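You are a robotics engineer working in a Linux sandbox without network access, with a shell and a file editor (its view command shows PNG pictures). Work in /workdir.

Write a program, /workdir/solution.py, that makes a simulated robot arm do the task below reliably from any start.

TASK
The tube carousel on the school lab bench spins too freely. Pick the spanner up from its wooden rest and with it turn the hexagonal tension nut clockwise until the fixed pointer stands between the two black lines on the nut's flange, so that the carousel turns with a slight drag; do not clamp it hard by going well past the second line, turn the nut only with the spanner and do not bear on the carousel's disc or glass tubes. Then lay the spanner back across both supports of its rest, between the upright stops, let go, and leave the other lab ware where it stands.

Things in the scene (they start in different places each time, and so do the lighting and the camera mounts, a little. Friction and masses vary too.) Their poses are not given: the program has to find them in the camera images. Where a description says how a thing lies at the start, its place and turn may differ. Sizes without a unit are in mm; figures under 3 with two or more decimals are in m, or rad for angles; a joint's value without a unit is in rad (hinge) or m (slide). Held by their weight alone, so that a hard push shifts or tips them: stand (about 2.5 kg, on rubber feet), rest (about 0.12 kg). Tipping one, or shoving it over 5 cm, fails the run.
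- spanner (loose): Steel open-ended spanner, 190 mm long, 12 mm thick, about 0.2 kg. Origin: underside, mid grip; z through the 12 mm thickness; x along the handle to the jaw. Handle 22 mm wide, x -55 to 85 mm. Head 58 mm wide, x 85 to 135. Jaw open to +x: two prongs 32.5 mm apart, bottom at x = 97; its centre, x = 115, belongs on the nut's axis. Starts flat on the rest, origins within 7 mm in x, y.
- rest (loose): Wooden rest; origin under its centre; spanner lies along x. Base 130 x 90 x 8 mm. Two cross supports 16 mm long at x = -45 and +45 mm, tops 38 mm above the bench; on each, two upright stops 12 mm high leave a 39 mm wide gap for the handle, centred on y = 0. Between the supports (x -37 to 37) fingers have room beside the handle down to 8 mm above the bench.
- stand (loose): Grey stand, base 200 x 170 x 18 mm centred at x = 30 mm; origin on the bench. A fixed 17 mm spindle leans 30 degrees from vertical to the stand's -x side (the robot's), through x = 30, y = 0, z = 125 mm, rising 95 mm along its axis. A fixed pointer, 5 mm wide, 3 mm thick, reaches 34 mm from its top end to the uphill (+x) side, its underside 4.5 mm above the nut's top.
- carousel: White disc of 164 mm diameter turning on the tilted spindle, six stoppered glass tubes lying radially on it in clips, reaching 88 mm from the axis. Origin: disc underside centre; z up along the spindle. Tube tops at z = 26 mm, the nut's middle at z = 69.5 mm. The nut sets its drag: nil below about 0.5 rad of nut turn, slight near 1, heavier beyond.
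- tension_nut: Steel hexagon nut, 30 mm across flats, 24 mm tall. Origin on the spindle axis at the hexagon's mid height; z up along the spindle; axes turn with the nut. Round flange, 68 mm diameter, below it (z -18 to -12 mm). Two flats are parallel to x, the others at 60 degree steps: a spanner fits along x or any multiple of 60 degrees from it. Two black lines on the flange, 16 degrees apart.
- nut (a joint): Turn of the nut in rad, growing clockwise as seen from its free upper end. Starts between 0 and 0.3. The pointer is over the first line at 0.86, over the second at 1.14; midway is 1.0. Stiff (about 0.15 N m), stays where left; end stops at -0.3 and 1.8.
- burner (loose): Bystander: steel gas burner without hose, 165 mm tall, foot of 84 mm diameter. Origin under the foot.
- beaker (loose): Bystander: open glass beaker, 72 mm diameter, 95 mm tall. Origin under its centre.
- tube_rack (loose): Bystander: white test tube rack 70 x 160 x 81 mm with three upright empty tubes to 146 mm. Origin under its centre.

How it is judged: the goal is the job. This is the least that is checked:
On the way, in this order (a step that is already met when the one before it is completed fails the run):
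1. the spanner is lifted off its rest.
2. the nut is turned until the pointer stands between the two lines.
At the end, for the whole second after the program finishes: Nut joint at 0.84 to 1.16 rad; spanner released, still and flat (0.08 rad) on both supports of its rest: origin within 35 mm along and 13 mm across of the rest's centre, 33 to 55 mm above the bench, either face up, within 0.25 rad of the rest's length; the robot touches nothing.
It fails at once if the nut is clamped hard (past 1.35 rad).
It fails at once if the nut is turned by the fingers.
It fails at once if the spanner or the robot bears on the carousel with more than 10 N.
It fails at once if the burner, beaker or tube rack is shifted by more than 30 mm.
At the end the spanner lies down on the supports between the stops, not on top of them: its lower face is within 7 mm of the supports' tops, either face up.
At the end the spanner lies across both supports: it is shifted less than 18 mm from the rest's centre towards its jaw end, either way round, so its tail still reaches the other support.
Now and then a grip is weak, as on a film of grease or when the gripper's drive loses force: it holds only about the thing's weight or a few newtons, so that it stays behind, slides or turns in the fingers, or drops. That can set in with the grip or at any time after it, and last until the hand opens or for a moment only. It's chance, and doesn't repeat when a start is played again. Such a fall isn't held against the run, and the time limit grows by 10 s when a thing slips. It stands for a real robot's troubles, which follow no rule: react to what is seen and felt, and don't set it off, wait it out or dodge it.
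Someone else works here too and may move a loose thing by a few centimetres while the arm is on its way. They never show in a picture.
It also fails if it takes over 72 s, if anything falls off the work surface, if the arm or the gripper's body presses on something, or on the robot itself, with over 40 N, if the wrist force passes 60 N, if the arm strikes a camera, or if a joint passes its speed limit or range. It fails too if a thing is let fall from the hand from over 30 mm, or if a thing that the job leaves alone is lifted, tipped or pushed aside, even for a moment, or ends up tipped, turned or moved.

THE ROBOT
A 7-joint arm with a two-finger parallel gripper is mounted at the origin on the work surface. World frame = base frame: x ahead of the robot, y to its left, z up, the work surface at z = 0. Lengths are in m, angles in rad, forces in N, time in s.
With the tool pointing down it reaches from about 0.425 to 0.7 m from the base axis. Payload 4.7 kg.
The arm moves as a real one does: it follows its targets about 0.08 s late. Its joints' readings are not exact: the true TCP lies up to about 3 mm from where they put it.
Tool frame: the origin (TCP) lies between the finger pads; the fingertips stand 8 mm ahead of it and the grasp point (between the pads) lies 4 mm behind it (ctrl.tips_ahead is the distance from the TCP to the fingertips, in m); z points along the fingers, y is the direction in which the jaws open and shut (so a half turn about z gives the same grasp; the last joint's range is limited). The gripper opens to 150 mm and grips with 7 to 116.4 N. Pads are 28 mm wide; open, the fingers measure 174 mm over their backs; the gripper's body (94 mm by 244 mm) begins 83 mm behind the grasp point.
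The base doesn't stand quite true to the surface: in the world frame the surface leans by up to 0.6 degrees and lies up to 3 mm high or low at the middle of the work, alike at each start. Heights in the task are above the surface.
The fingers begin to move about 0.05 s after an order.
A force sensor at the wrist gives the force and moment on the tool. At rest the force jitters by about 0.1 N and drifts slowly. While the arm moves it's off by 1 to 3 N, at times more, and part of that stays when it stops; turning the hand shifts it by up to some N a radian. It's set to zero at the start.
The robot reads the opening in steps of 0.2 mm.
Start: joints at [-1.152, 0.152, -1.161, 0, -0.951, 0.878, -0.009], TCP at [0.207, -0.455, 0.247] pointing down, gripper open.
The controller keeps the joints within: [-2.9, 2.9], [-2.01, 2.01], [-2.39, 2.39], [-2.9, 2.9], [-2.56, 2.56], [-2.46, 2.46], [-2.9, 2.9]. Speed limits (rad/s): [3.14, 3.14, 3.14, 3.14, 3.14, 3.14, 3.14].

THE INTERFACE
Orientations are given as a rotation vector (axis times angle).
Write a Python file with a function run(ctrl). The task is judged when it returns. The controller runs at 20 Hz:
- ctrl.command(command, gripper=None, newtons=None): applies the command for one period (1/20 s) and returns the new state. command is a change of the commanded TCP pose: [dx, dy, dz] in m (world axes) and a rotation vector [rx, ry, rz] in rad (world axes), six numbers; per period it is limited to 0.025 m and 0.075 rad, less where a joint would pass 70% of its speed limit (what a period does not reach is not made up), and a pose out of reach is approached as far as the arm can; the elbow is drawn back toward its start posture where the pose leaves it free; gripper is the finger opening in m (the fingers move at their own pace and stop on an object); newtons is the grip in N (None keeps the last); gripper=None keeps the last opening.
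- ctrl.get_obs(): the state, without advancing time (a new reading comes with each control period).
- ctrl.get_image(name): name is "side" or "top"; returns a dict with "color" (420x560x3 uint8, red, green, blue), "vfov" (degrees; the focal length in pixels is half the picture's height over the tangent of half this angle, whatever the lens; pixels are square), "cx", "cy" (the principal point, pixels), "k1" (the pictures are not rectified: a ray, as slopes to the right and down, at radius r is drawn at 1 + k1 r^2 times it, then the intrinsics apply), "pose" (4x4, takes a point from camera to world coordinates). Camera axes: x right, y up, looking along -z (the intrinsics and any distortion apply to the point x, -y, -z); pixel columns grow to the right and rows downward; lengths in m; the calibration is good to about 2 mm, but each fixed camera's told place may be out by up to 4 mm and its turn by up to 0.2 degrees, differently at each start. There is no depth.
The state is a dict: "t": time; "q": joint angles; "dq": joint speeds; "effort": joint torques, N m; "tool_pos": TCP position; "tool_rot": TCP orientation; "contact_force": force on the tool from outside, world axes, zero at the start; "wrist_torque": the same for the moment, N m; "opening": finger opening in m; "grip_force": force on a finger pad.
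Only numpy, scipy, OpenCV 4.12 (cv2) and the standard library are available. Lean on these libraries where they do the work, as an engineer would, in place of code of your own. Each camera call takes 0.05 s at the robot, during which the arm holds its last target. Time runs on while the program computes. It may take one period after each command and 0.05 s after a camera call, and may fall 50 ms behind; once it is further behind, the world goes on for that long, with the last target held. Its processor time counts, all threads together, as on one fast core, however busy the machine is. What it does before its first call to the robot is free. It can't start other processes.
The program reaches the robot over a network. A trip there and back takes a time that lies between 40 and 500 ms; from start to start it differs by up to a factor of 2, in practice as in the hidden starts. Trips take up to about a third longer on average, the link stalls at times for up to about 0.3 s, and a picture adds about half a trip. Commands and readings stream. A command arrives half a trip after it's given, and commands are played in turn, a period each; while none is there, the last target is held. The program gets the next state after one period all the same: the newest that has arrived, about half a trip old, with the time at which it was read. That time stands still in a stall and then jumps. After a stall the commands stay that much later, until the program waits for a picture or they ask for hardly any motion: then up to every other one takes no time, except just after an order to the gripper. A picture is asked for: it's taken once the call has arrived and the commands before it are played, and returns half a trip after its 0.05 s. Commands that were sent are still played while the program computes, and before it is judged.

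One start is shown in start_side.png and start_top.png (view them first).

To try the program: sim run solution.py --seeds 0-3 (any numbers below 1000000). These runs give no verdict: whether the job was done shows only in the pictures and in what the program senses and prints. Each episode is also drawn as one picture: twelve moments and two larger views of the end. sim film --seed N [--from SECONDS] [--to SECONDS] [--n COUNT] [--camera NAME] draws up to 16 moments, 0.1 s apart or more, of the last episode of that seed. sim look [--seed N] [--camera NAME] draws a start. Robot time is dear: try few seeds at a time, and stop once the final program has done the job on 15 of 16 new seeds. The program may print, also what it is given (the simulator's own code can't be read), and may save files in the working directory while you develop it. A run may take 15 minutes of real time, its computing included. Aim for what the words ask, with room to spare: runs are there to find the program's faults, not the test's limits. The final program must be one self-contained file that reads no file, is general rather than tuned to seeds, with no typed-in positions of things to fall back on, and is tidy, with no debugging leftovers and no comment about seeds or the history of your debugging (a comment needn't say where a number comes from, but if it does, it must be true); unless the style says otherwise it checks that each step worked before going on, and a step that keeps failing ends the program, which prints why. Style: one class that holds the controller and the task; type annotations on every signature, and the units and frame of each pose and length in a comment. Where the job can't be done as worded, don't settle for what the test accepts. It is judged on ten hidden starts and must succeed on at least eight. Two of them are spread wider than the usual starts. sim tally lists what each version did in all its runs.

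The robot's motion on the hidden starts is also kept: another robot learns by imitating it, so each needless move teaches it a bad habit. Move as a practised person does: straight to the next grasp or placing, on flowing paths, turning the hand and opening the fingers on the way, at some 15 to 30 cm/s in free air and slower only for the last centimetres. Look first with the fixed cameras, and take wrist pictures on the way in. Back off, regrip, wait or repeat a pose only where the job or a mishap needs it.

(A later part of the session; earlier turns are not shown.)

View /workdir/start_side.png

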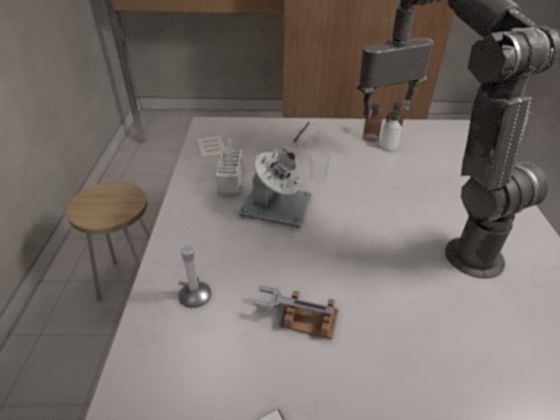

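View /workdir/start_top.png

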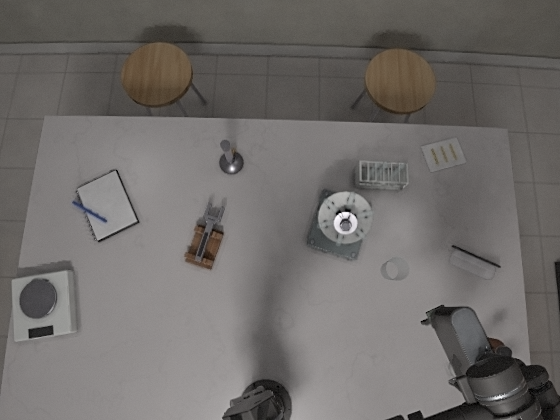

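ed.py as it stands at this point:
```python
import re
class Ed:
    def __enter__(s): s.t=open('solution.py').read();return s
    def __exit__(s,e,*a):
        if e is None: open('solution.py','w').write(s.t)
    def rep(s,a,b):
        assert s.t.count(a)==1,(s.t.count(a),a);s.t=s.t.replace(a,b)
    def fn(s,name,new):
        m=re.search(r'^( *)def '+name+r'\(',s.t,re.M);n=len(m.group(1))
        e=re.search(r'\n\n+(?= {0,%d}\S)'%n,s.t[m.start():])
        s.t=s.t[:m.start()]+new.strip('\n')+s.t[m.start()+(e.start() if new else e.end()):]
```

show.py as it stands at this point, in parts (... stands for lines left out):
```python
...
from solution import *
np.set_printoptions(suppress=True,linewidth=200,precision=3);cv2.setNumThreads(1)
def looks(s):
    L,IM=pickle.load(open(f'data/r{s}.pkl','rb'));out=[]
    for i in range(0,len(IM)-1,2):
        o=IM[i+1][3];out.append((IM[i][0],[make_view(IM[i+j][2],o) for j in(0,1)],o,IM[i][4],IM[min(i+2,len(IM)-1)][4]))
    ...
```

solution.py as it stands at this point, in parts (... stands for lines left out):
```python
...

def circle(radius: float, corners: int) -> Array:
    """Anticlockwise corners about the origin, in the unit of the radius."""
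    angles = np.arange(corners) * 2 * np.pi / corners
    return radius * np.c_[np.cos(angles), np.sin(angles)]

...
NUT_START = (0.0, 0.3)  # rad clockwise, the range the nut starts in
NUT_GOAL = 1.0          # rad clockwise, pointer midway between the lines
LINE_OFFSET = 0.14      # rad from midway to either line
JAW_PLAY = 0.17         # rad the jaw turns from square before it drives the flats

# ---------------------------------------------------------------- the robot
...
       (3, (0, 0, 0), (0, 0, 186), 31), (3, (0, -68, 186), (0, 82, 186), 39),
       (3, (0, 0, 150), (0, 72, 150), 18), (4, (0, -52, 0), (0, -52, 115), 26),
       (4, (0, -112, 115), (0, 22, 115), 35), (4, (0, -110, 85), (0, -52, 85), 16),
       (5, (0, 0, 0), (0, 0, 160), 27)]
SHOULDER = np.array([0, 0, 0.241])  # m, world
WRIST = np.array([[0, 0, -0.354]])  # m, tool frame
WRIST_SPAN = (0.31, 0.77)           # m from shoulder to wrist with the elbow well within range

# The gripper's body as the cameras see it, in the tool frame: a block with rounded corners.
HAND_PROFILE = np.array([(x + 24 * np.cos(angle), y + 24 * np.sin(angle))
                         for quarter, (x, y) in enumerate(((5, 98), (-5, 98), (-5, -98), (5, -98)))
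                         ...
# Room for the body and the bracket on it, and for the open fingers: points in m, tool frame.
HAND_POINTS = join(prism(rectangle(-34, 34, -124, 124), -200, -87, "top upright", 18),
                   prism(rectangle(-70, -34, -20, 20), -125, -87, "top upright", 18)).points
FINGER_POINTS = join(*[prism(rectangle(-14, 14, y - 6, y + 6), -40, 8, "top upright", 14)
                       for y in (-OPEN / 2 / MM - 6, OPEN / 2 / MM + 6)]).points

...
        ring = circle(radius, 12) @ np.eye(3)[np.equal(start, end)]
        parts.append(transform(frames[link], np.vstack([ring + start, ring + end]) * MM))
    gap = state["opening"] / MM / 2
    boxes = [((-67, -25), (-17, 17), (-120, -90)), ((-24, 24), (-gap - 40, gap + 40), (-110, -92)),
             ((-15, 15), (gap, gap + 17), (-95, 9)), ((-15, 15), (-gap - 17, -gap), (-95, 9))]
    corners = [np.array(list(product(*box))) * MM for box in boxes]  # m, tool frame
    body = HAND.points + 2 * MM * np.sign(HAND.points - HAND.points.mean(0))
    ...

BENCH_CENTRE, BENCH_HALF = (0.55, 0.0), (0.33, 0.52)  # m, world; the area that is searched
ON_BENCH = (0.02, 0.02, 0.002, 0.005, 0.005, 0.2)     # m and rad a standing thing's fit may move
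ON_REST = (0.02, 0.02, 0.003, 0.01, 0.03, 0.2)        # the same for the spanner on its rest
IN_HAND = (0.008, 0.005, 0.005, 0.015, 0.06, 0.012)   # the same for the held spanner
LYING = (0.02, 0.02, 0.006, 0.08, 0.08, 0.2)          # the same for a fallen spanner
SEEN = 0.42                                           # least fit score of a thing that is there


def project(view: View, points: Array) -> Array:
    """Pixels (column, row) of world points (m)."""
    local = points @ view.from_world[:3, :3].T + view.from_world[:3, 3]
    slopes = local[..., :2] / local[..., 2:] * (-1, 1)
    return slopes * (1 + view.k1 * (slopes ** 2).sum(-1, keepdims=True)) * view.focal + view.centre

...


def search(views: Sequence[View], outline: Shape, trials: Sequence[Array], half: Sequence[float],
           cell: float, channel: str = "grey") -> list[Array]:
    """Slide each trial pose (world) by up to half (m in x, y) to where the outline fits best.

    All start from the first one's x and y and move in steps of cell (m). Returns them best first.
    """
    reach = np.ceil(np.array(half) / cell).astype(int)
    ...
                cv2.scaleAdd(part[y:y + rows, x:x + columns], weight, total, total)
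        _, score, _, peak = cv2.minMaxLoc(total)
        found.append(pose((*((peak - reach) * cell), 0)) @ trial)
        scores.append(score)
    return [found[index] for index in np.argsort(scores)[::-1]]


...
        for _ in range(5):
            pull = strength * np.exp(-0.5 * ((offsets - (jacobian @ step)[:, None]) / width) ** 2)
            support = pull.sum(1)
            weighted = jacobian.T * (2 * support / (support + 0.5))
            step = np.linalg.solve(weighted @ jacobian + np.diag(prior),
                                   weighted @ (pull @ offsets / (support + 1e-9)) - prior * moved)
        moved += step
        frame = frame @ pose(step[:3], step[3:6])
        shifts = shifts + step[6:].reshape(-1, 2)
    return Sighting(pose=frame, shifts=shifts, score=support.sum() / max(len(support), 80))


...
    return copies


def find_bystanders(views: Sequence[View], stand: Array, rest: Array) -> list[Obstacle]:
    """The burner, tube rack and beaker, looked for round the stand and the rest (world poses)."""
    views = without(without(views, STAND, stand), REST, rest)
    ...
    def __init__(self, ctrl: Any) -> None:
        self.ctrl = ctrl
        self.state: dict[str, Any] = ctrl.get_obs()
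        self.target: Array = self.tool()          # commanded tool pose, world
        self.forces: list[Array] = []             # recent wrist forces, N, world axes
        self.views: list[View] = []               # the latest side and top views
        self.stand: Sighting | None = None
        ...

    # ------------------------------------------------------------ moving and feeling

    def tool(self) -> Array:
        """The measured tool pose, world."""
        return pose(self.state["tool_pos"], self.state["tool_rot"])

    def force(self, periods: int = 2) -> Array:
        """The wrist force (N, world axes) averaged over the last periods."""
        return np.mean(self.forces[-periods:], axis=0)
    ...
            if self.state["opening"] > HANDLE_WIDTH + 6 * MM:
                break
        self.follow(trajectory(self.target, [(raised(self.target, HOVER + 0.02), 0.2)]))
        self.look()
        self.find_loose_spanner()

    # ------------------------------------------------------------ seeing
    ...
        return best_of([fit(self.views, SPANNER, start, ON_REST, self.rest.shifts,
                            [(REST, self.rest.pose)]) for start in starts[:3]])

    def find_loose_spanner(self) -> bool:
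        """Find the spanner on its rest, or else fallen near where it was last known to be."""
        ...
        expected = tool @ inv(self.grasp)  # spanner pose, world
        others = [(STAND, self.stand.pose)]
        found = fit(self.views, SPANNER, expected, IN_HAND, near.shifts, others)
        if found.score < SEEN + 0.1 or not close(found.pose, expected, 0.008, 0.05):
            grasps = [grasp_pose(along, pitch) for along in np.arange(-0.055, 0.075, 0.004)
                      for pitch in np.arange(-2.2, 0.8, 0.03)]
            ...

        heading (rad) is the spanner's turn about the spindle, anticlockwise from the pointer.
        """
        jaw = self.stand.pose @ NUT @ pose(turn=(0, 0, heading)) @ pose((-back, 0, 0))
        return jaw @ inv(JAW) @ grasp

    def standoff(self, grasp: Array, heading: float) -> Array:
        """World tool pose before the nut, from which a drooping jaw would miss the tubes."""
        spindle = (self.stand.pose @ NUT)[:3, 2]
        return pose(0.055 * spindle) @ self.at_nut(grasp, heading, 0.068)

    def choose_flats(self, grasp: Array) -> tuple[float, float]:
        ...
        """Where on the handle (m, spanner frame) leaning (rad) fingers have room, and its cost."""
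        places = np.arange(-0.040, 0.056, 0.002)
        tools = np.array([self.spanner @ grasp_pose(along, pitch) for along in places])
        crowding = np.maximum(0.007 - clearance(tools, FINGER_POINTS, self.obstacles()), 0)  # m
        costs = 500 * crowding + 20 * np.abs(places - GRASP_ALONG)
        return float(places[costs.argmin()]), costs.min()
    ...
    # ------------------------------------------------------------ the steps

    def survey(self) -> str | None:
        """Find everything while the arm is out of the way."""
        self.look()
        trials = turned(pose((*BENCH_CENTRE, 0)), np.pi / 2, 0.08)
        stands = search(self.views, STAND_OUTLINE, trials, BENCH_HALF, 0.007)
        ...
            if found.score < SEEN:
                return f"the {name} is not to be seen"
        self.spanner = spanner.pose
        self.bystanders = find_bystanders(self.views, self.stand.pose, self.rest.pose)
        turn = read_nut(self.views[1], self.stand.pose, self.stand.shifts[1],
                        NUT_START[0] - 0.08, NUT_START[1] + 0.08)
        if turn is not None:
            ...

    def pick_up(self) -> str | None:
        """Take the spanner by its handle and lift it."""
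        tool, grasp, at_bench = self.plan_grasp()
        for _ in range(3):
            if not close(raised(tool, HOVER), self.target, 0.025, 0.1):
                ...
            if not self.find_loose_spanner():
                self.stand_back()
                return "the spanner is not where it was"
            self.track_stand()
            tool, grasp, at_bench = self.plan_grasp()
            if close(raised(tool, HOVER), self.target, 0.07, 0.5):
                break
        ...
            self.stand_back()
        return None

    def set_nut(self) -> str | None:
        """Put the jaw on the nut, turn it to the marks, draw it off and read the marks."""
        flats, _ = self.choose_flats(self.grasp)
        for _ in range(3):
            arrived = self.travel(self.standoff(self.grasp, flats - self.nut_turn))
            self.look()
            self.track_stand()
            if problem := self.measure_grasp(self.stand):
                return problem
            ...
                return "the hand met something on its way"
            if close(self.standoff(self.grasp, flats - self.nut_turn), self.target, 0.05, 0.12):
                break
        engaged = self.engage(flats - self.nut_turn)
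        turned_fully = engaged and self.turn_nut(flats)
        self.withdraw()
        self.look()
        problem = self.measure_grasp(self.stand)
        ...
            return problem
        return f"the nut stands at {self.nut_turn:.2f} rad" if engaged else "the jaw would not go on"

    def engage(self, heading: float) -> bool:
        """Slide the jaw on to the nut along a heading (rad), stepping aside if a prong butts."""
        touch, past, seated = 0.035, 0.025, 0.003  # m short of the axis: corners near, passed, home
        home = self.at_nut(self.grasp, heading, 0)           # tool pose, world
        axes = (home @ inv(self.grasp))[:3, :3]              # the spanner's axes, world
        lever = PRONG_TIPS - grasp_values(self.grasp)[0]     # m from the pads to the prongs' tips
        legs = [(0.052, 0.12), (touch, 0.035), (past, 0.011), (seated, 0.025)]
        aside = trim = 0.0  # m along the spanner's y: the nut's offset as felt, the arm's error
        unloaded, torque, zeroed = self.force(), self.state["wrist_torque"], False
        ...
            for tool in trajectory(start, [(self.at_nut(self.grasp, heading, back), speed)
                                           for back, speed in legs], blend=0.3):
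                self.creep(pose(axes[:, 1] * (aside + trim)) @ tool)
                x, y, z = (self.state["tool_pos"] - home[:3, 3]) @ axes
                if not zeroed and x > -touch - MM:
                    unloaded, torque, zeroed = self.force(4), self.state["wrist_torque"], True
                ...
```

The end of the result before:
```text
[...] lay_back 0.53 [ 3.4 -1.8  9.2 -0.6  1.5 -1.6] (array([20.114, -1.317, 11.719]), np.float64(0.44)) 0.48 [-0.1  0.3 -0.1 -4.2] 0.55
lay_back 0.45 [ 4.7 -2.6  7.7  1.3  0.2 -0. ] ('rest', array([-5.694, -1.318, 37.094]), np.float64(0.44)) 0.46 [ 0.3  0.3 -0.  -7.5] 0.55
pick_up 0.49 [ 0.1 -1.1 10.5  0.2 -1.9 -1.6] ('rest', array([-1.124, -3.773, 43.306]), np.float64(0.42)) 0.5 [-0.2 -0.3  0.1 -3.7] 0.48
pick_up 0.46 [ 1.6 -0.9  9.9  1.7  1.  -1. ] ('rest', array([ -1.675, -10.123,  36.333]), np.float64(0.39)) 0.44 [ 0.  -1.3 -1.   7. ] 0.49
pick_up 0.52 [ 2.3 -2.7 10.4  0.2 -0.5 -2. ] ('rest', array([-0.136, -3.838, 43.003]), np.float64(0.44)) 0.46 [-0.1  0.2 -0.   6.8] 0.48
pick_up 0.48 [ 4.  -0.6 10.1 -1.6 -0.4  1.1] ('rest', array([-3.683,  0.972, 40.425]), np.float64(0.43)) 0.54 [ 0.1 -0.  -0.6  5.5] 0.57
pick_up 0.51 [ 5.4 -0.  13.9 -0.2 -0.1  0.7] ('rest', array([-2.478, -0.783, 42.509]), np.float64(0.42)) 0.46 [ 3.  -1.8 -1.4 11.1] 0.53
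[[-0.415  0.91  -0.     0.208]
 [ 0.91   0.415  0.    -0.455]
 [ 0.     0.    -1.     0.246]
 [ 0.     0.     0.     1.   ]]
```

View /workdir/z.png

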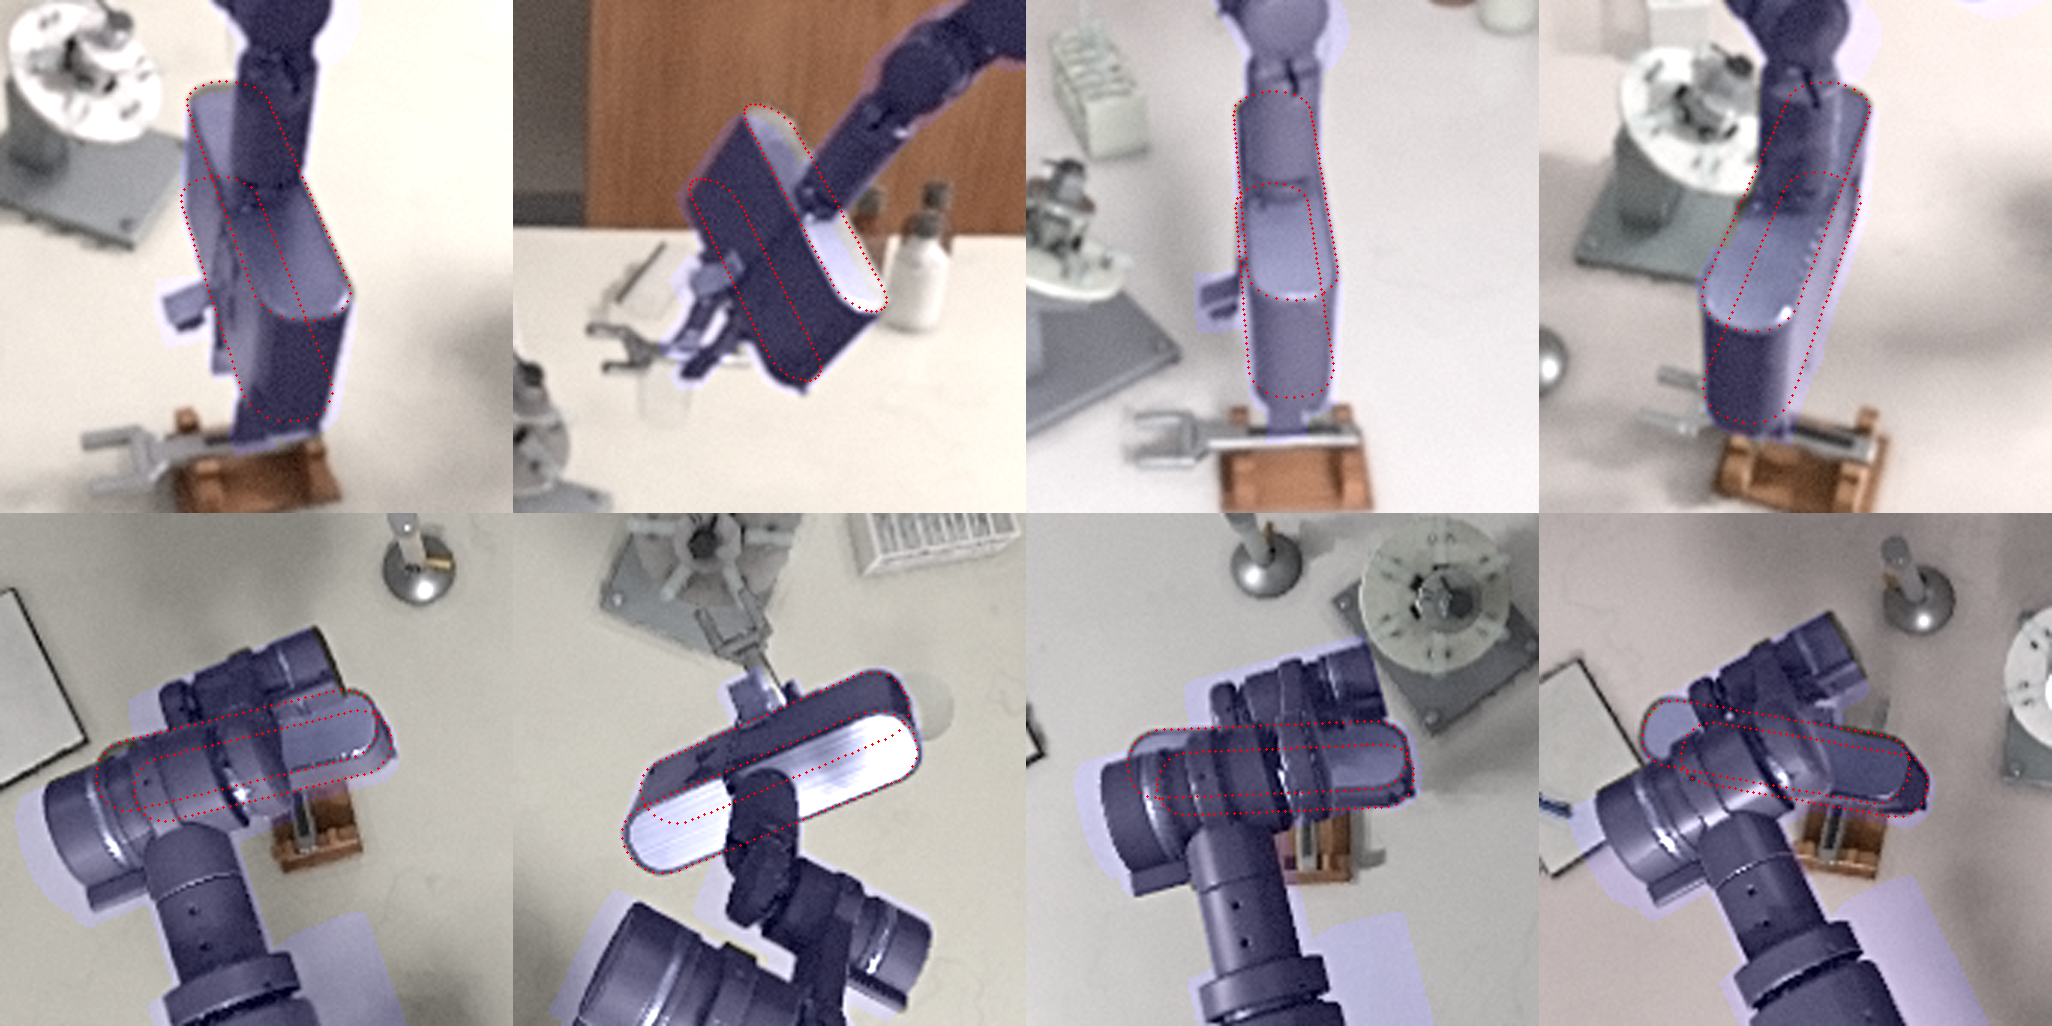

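```bash
cd /workdir; python3 - <<'E'
from ed import Ed
with Ed() as e:
    a=e.t.index("# The gripper's body as the cameras");b=e.t.index('FINGER_POINTS = ')
    e.t=e.t[:a]+'''# The gripper's body as the cameras see it: a block with round ends; mm, tool frame.
HAND = prism(circle(29.5, 24) + np.repeat([(0, 92), (0, -92)], 12, axis=0), -211.5, -119,
             "top bottom", 6)
# Room for the body, the finger slides and the bracket, and for the open fingers: m, tool frame.
HAND_POINTS = join(prism(rectangle(-34, 34, -125, 125), -212, -102, "top upright", 18),
                   prism(rectangle(-30, 30, -70, 70), -102, -87, "top", 25),
                   prism(rectangle(-70, -34, -20, 20), -125, -87, "top upright", 18)).points
'''+e.t[b:]
    e.rep("angles = np.arange(corners) * 2 * np.pi / corners","angles = (np.arange(corners) + 0.5) * 2 * np.pi / corners")
    e.rep("(-gap - 40, gap + 40), (-110, -92))","(-gap - 40, gap + 40), (-120, -100))")
    e.rep("(gap, gap + 17), (-95, 9)), ((-15, 15), (-gap - 17, -gap), (-95, 9))]","(gap, gap + 17), (-100, 9)), ((-15, 15), (-gap - 17, -gap), (-100, 9)),\n             ((-24, 24), (-120, 120), (-120, -113))]")
    e.rep("(5, (0, 0, 0), (0, 0, 160), 27)","(5, (0, 0, 0), (0, 0, 145), 27)")
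    e.rep("(2 * support / (support + 0.5))","(0.5 * support / (support + 0.5))")
    e.rep("ON_REST = (0.02, 0.02, 0.003, 0.01, 0.03, 0.2) ","ON_REST = (0.02, 0.02, 0.001, 0.01, 0.02, 0.2) ")
    e.rep("IN_HAND = (0.008, 0.005, 0.005, 0.015, 0.06, 0.012) ","IN_HAND = (0.006, 0.002, 0.002, 0.015, 0.03, 0.008) ")
    e.rep("SEEN = 0.42  ","HAND_ERROR = (0.005,) * 3 + (0.002,) * 3              # the same for the hand\nSEEN = 0.30  ")
    e.rep('''        self.target: Array = self.tool()          # commanded tool pose, world
''','''        self.bias: Array = np.zeros(3)            # m, world; the hand as seen less as read
        self.target: Array = link_poses(START_JOINTS)[-1]  # commanded tool pose, world
        self.backdrop: list[Array] = []           # the first grey pictures, spanner painted out
''')
    e.fn('tool','''
    def tool(self) -> Array:
        """The measured tool pose, world, corrected to agree with the cameras."""
        return pose(self.state["tool_pos"] + self.bias, self.state["tool_rot"])
''')
    e.fn('look','''
    def look(self, near: Sighting | None) -> None:
        """Take both pictures, and see the hand with the camera shifts of a thing near it."""
        pictures = [self.ctrl.get_image(name) for name in ("side", "top")]
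        self.state = self.ctrl.get_obs()
        self.forces = [self.state["contact_force"]]
        self.views = [make_view(picture, self.state) for picture in pictures]
        if near is None:
            return
        if not close(self.tool(), self.target, 5 * MM, 0.02):
            self.target = self.tool()  # the controller cut a command short
        views = [View(**{**vars(view), "free": view.free_for_hand}) for view in self.views]
        read = pose(self.state["tool_pos"], self.state["tool_rot"])
        hand = best_of([fit(views, HAND, start, HAND_ERROR, near.shifts)
                        for start in (read, self.tool())])
        if hand.score >= SEEN and close(hand.pose, read, 0.012, 0.02):
            bias = (hand.pose - read)[:3, 3]
            self.target, self.bias = pose(bias - self.bias) @ self.target, bias
''')
    e.rep('''out of the way."""
        self.look()''','''out of the way."""
        self.look(None)''')
    a=e.t.index('    def set_nut');b=e.t.index('    def engage')
    e.t=(e.t[:a]+e.t[a:b].replace('self.look()','self.look(self.stand)')+e.t[b:]).replace('self.look()','self.look(self.rest)')
    e.fn('find_loose_spanner','''
    def spanner_fallen(self) -> Sighting:
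        """The best fit of a spanner among what is new in the pictures near its last known place."""
        for view, backdrop in zip(self.views, self.backdrop):
            view.channels["change"] = view.channels["grey"] - backdrop
        # Height of its origin (m) and pitch (rad): flat, or propped on the stand or the rest.
        lies = [(0, 0), (0.018, 0), (0.014, 0.1), (0.007, -0.12), (0.030, 0.22), (0.044, 0.33),
                (0.058, 0.44), (0.016, -0.3), (0.026, -0.48)]
        trials = [level @ pose(turn=(0, pitch, 0)) for height, pitch in lies
                  for level in turned(pose((*self.spanner[:2, 3], height)), np.pi, 0.07)]
        starts = search(self.views, SPANNER_OUTLINE, trials, (0.2, 0.2), 0.003, "change")
        others = [(REST, self.rest.pose), (STAND, self.stand.pose)]
        return best_of([fit(self.views, SPANNER, start, LYING, self.rest.shifts, others)
                        for start in starts[:10]])

    def find_loose_spanner(self) -> bool:
        """Find the spanner on its rest, or else where it has fallen."""
        self.track_rest()
        self.track_stand()
        found = best_of([self.spanner_on_rest(),
                         fit(self.views, SPANNER, self.spanner, ON_REST, self.rest.shifts,
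                             [(REST, self.rest.pose), (STAND, self.stand.pose)])])
        if found.score < SEEN:
            found = self.spanner_fallen()
        if found.score >= SEEN:
            self.spanner = found.pose
        return found.score >= SEEN
''')
    e.rep('''            self.track_stand()
            tool, grasp''','''            tool, grasp''')
    e.rep("max(len(support), 80))","max(len(support), 150))")
    e.rep("if found.score < SEEN + 0.1 or not close(found.pose, expected, 0.008, 0.05):","if found.score < SEEN + 0.07 or not close(found.pose, expected, 0.005, 0.04):")
    e.rep('''find_bystanders(self.views, self.stand.pose, self.rest.pose)
''','''find_bystanders(self.views, self.stand.pose, self.rest.pose, self.spanner)
        self.backdrop = [np.log(cv2.inpaint(view.colour.mean(2).astype(np.uint8),
                                            np.uint8(blank.free < view.free), 3,
                                            cv2.INPAINT_TELEA) + np.float32(BLACK_LEVEL))
                         for view, blank in zip(self.views,
                                                without(self.views, SPANNER, self.spanner))]
''')
    e.rep("/ 3 + 15","/ 3 + BLACK_LEVEL")
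    e.rep("\n\n\ndef project(","\nBLACK_LEVEL = 15                                      # grey levels added to tame noise in the dark\n\n\ndef project(")
    e.fn('find_bystanders','''
def find_bystanders(views: Sequence[View], stand: Array, rest: Array,
                    spanner: Array) -> list[Obstacle]:
    """The burner, tube rack and beaker, as far as they show among the others (world poses)."""
    for shape, frame in ((STAND, stand), (REST, rest), (SPANNER, spanner)):
        views = without(views, shape, frame)
    middle, found = pose((*BENCH_CENTRE, 0)), []
    for burner in search(views, BURNER_OUTLINE, [middle], BENCH_HALF, 0.004, least=0.25):
        views = without(views, BURNER_OUTLINE, burner)
        found += [obstacle(burner, (0, 0, 83), (36, 36, 166), True),
                  obstacle(burner, (0, 0, 15), (86, 86, 30), True)]
    middle, half = pose((BENCH_CENTRE[0], stand[1, 3], 0)), (0.25, 0.42)  # m, round the stand
    for rack in search(views, RACK_OUTLINE, turned(middle, 1.55, 0.1), half, 0.005, least=0.2)[:1]:
        views = without(without(views, RACK_OUTLINE, rack), RACK_OUTLINE, raised(rack, -0.08))
        found.append(obstacle(rack, (0, 0, 73), (70, 160, 146)))
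    for beaker in search(views, BEAKER_OUTLINE, [middle], half, 0.003, least=0.16):
        found.append(obstacle(beaker, (0, 0, 48), (76, 76, 96), True))
    return found
''')
    e.rep('''cell: float, channel: str = "grey") -> list[Array]:''','''cell: float, channel: str = "grey", least: float = -1.0) -> list[Array]:''')
    e.rep('''steps of cell (m). Returns them best first.''','''steps of cell (m). Returns those whose
    match (-1 to 1) is at least as given, best first.''')
    e.rep('''        scores.append(score)
    return [found[index] for index in np.argsort(scores)[::-1]]''','''        scores.append(score / len(cells))
    return [found[index] for index in np.argsort(scores)[::-1] if scores[index] >= least]''')
    e.rep('(self.state["tool_pos"] - home[:3, 3]) @ axes','(self.tool() - home)[:3, 3] @ axes')
    e.rep("@ pose((-back, 0, 0))","@ pose((-back, 0, rise))")
    e.rep('''        jaw = self.stand.pose @ NUT @ pose(turn''','''        rise = MM + 0.5 * max(back - 0.040, 0)  # m up the spindle, to pass over the flange's rim
        jaw = self.stand.pose @ NUT @ pose(turn''')
    e.rep("pose(0.055 * spindle)","pose(0.040 * spindle)")
    e.rep("legs = [(0.052, 0.12), (touch, 0.035),","legs = [(0.055, 0.12), (0.040, 0.045), (touch, 0.025),")
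    e.fn('turn_nut','''
    def yield_along(self, path: Array, unloaded: Array) -> bool:
        """Follow world tool poses, giving way to force beyond the unloaded one (N, world)."""
        give = np.zeros(3)  # m, world
        for tool in path:
            self.creep(pose(give) @ tool)
            push = self.force() - unloaded
            if self.hand_empty() or norm(push) > 14:
                self.shift_to(self.tool())
                return False
            self.spanner = self.tool() @ inv(self.grasp)
            give += 0.07 * MM * push * max(1 - 1.5 / max(norm(push), 1), 0)
            give *= 0.007 / max(norm(give), 0.007)
        return True

    def turn_nut(self, flats: float, unloaded: Array) -> bool:
        """Swing the engaged spanner until the nut is at its goal, then square it on the flats.

        flats is their heading (rad) at zero turn, unloaded the wrist force in free air (N, world).
        """
        nut = self.stand.pose @ NUT  # world
        way = np.sign(NUT_GOAL - self.nut_turn)
        jaw = self.target @ inv(self.grasp) @ JAW  # world
        centre = jaw[:3, 3] + JAW_SHORT * jaw[:3, 0]  # m, world
        start, end = yaw_of(inv(nut) @ jaw), flats - NUT_GOAL - way * JAW_PLAY
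        headings = [*np.linspace(start, end + way * 0.06, 24)[1:], end, end + way * 0.015,
                    flats - NUT_GOAL]
        speeds = [0.06] * 23 + [0.025, 0.008, 0.045]  # m/s at the TCP
        legs = [(pose(centre, nut[:3, 2] * (heading - start)) @ pose(-centre) @ self.target, speed)
                for heading, speed in zip(headings, speeds)]
        done = self.yield_along(trajectory(self.target, legs, blend=0.3), unloaded)
        square = flats - yaw_of(inv(nut) @ self.spanner)
        self.nut_turn = NUT_GOAL if done else float(np.clip(self.nut_turn, square - JAW_PLAY,
                                                            square + JAW_PLAY))
        return done
''')
    e.fn('withdraw','''
    def withdraw(self, unloaded: Array) -> None:
        """Draw the jaw off the nut to the standoff; unloaded is the free-air force (N, world)."""
        jaw = inv(self.stand.pose @ NUT) @ self.target @ inv(self.grasp) @ JAW  # unturned nut's frame
        back = max(0.042 - norm(jaw[:2, 3]), 0)  # m still to go along the handle
        legs = [(self.target @ inv(self.grasp) @ pose((-back, 0, 0)) @ self.grasp, 0.05),
                (self.standoff(self.grasp, yaw_of(jaw)), 0.15)]
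        self.yield_along(trajectory(self.target, legs, blend=0.3), unloaded)
''')
    e.rep('''        engaged = self.engage(flats - self.nut_turn)
        turned_fully = engaged and self.turn_nut(flats)
        self.withdraw()''','''        unloaded = self.force()
        engaged = self.engage(flats - self.nut_turn)
        turned_fully = engaged and self.turn_nut(flats, unloaded)
        self.withdraw(unloaded)''')
    e.rep("0.035, 0.025, 0.003  #","0.035, 0.025, JAW_SHORT  #")
    e.rep("JAW_PLAY = 0.17         # rad the jaw turns from square before it drives the flats","JAW_PLAY = 0.19         # rad the jaw turns from square before it drives the flats\nJAW_SHORT = 0.004       # m the jaw stays short of the nut's axis, so as not to bottom")
    e.rep("np.maximum(0.007 - clearance(tools, FINGER","np.maximum(0.008 - clearance(tools, FINGER")
E
cat > t9.py <<'E'
from show import *
import time
for s in(0,1):
    D=looks(s);L,IM=pickle.load(open(f'data/r{s}.pkl','rb'))
    class C:
        def get_obs(_): return IM[1][3]
        def get_image(_,n): return IM[n=='top'][2]
    k=NutTask(C());print(k.survey(),k.rest.score,k.stand.score)
    for lk in D[1:]:
        k.views=lk[1];t=time.time();a=k.spanner_on_rest();b=k.spanner_fallen()
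        print(s,lk[0][1],round(a.score,2),(inv(k.rest.pose)@a.pose)[:3,3],round(b.score,2),(inv(k.rest.pose)@b.pose)[:3,3],round(time.time()-t,2))
E
export OMP_NUM_THREADS=1; python3 t9.py; python3 t4.py | cut -c1-170
```

View /workdir/z.png

```text
None 0.40824132281960485 0.5333596333911654
0 pick_up 0.46 [0.    0.004 0.038] 0.4 [-0.001  0.004  0.028] 0.96
0 pick_up 0.29 [-0.007  0.005  0.045] 0.33 [-0.012 -0.054  0.014] 1.04
0 set_nut 0.16 [0.01  0.026 0.06 ] 0.23 [ 0.032 -0.033 -0.005] 1.0
0 set_nut 0.14 [0.01  0.025 0.059] 0.22 [ 0.033 -0.034 -0.002] 1.01
0 lay_back 0.27 [-0.008  0.     0.054] 0.32 [-0.021 -0.055  0.019] 0.94
0 lay_back 0.43 [-0.006 -0.001  0.038] 0.34 [-0.004  0.     0.02 ] 0.92
None 0.45050164605386045 0.474560627312091
1 pick_up 0.37 [-0.001 -0.004  0.039] 0.41 [-0.002 -0.034 -0.003] 0.93
1 pick_up 0.4 [-0.001 -0.009  0.038] 0.38 [-0.002 -0.027  0.016] 0.95
1 pick_up 0.39 [-0.001 -0.003  0.038] 0.42 [-0.001 -0.017  0.026] 0.93
0 [0.303 0.037 0.526 0.415 0.49 ] [ 0.715  4.212 38.361] -0.033 nut 0.207 pitch [ 0.012 -0.   ] [1.047 0.943] [0. 0.] -0.0 0.0007 [-0.2 -0.3 -0.6 -0.2]
1 [0.293 0.035 0.465 0.445 0.475] [ 0.329 -2.988 38.676] -0.01 nut 0.29 pitch [ 0.014 -0.   ] [0.    0.566] [0. 0.] 0.01 0.001 [-0.1 -0.3 -0.9  0.3]
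2 [0.293 0.035 0.521 0.477 0.448] [-3.79   1.149 38.779] -0.014 nut 0.093 pitch [ 0.018 -0.   ] [0.    0.797] [0. 0.] 0.0 -0.0 [ 0.  -0.2 -0.3  0.2]
3 [0.308 0.037 0.598 0.432 0.454] [ 2.727 -4.451 40.366] 0.01 nut 0.281 pitch [0.012 0.16 ] [0.    0.954] [0. 0.] 0.0 -0.0003 [0.1 0.4 0.6 0. ]
4 [0.301 0.037 0.585 0.437 0.468] [ 3.651 -1.259 40.192] -0.003 nut 0.16 pitch [ 0.01 -0.  ] [0.   0.92] [0. 0.] -0.0 0.0007 [ 0.3 -0.   0.6 -0.4]
5 [0.29  0.034 0.601 0.427 0.485] [-5.701  3.731 39.392] -0.013 nut 0.223 pitch [ 0.02 -0.  ] [1.047 0.662] [0. 0.] 0.0 -0.0003 [ 0.1  0.1 -0.  -0.3]
6 [0.301 0.034 0.532 0.463 0.483] [ 2.356 -4.502 41.427] 0.022 nut 0.251 pitch [ 0.01 -0.  ] [0.  0.9] [0. 0.] 0.02 -0.001 [0.1 0.8 0.4 0.2]
7 [0.31  0.039 0.507 0.431 0.51 ] [ 3.313  0.035 38.185] -0.012 nut 0.006 pitch [ 0.01 -0.  ] [1.047 0.739] [0. 0.] -0.0 0.0001 [ 0.1  0.1 -0.3 -0.4]
8 [0.311 0.039 0.584 0.433 0.479] [-4.294 -0.093 39.063] -0.016 nut 0.021 pitch [0.018 0.16 ] [0.  0.8] [-0.12  0.36] 0.01 0.0006 [0.1 0.4 0.2 0.1]
9 [0.343 0.039 0.583 0.386 0.495] [-6.028 -0.307 38.271] -0.037 nut 0.284 pitch [0.02 0.08] [1.047 0.878] [0. 0.] -0.0 -0.0001 [ 0.3 -0.3 -0.1 -0.3]
10 [0.337 0.037 0.534 0.425 0.491] [-1.455  3.255 38.865] -0.015 nut 0.173 pitch [ 0.016 -0.   ] [1.047 1.291] [0. 0.] 0.01 -0.0002 [-0.  -0.2  0.1 -0.4]
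11 [0.333 0.038 0.478 0.417 0.391] [11.485  1.212 60.035] 0.001 nut 0.097 pitch [ 0.004 -0.   ] [1.047 0.711] [0. 0.] -0.45 0.0007 [-0.2 -0.2 -0.2  0.2]
12 [0.332 0.039 0.556 0.465 0.465] [ 4.406  2.603 40.072] 0.012 nut 0.022 pitch [ 0.01 -0.  ] [0.   0.94] [0. 0.] -0.03 0.0006 [ 0.2  0.4  0.1 -0.4]
13 [0.322 0.036 0.585 0.458 0.388] [ 9.939  2.889 61.666] 0.015 nut 0.232 pitch [ 0.006 -0.   ] [0.    1.141] [0. 0.] -0.43 0.0016 [-0.4 -0.  -0.3 -0.2]
14 [0.311 0.036 0.527 0.399 0.481] [-1.368  1.23  38.572] -0.034 nut 0.208 pitch [ 0.014 -0.   ] [0.    0.888] [-0.18  0.54] 0.0 0.0009 [-0.1 -0.  -0.2  0. ]
15 [0.327 0.034 0.61  0.432 0.452] [-0.686  5.121 38.523] 0.024 nut 0.243 pitch [ 0.014 -0.   ] [1.047 0.772] [0. 0.] -0.01 0.0004 [-0.3  0.1 -0.2 -0.1]
```

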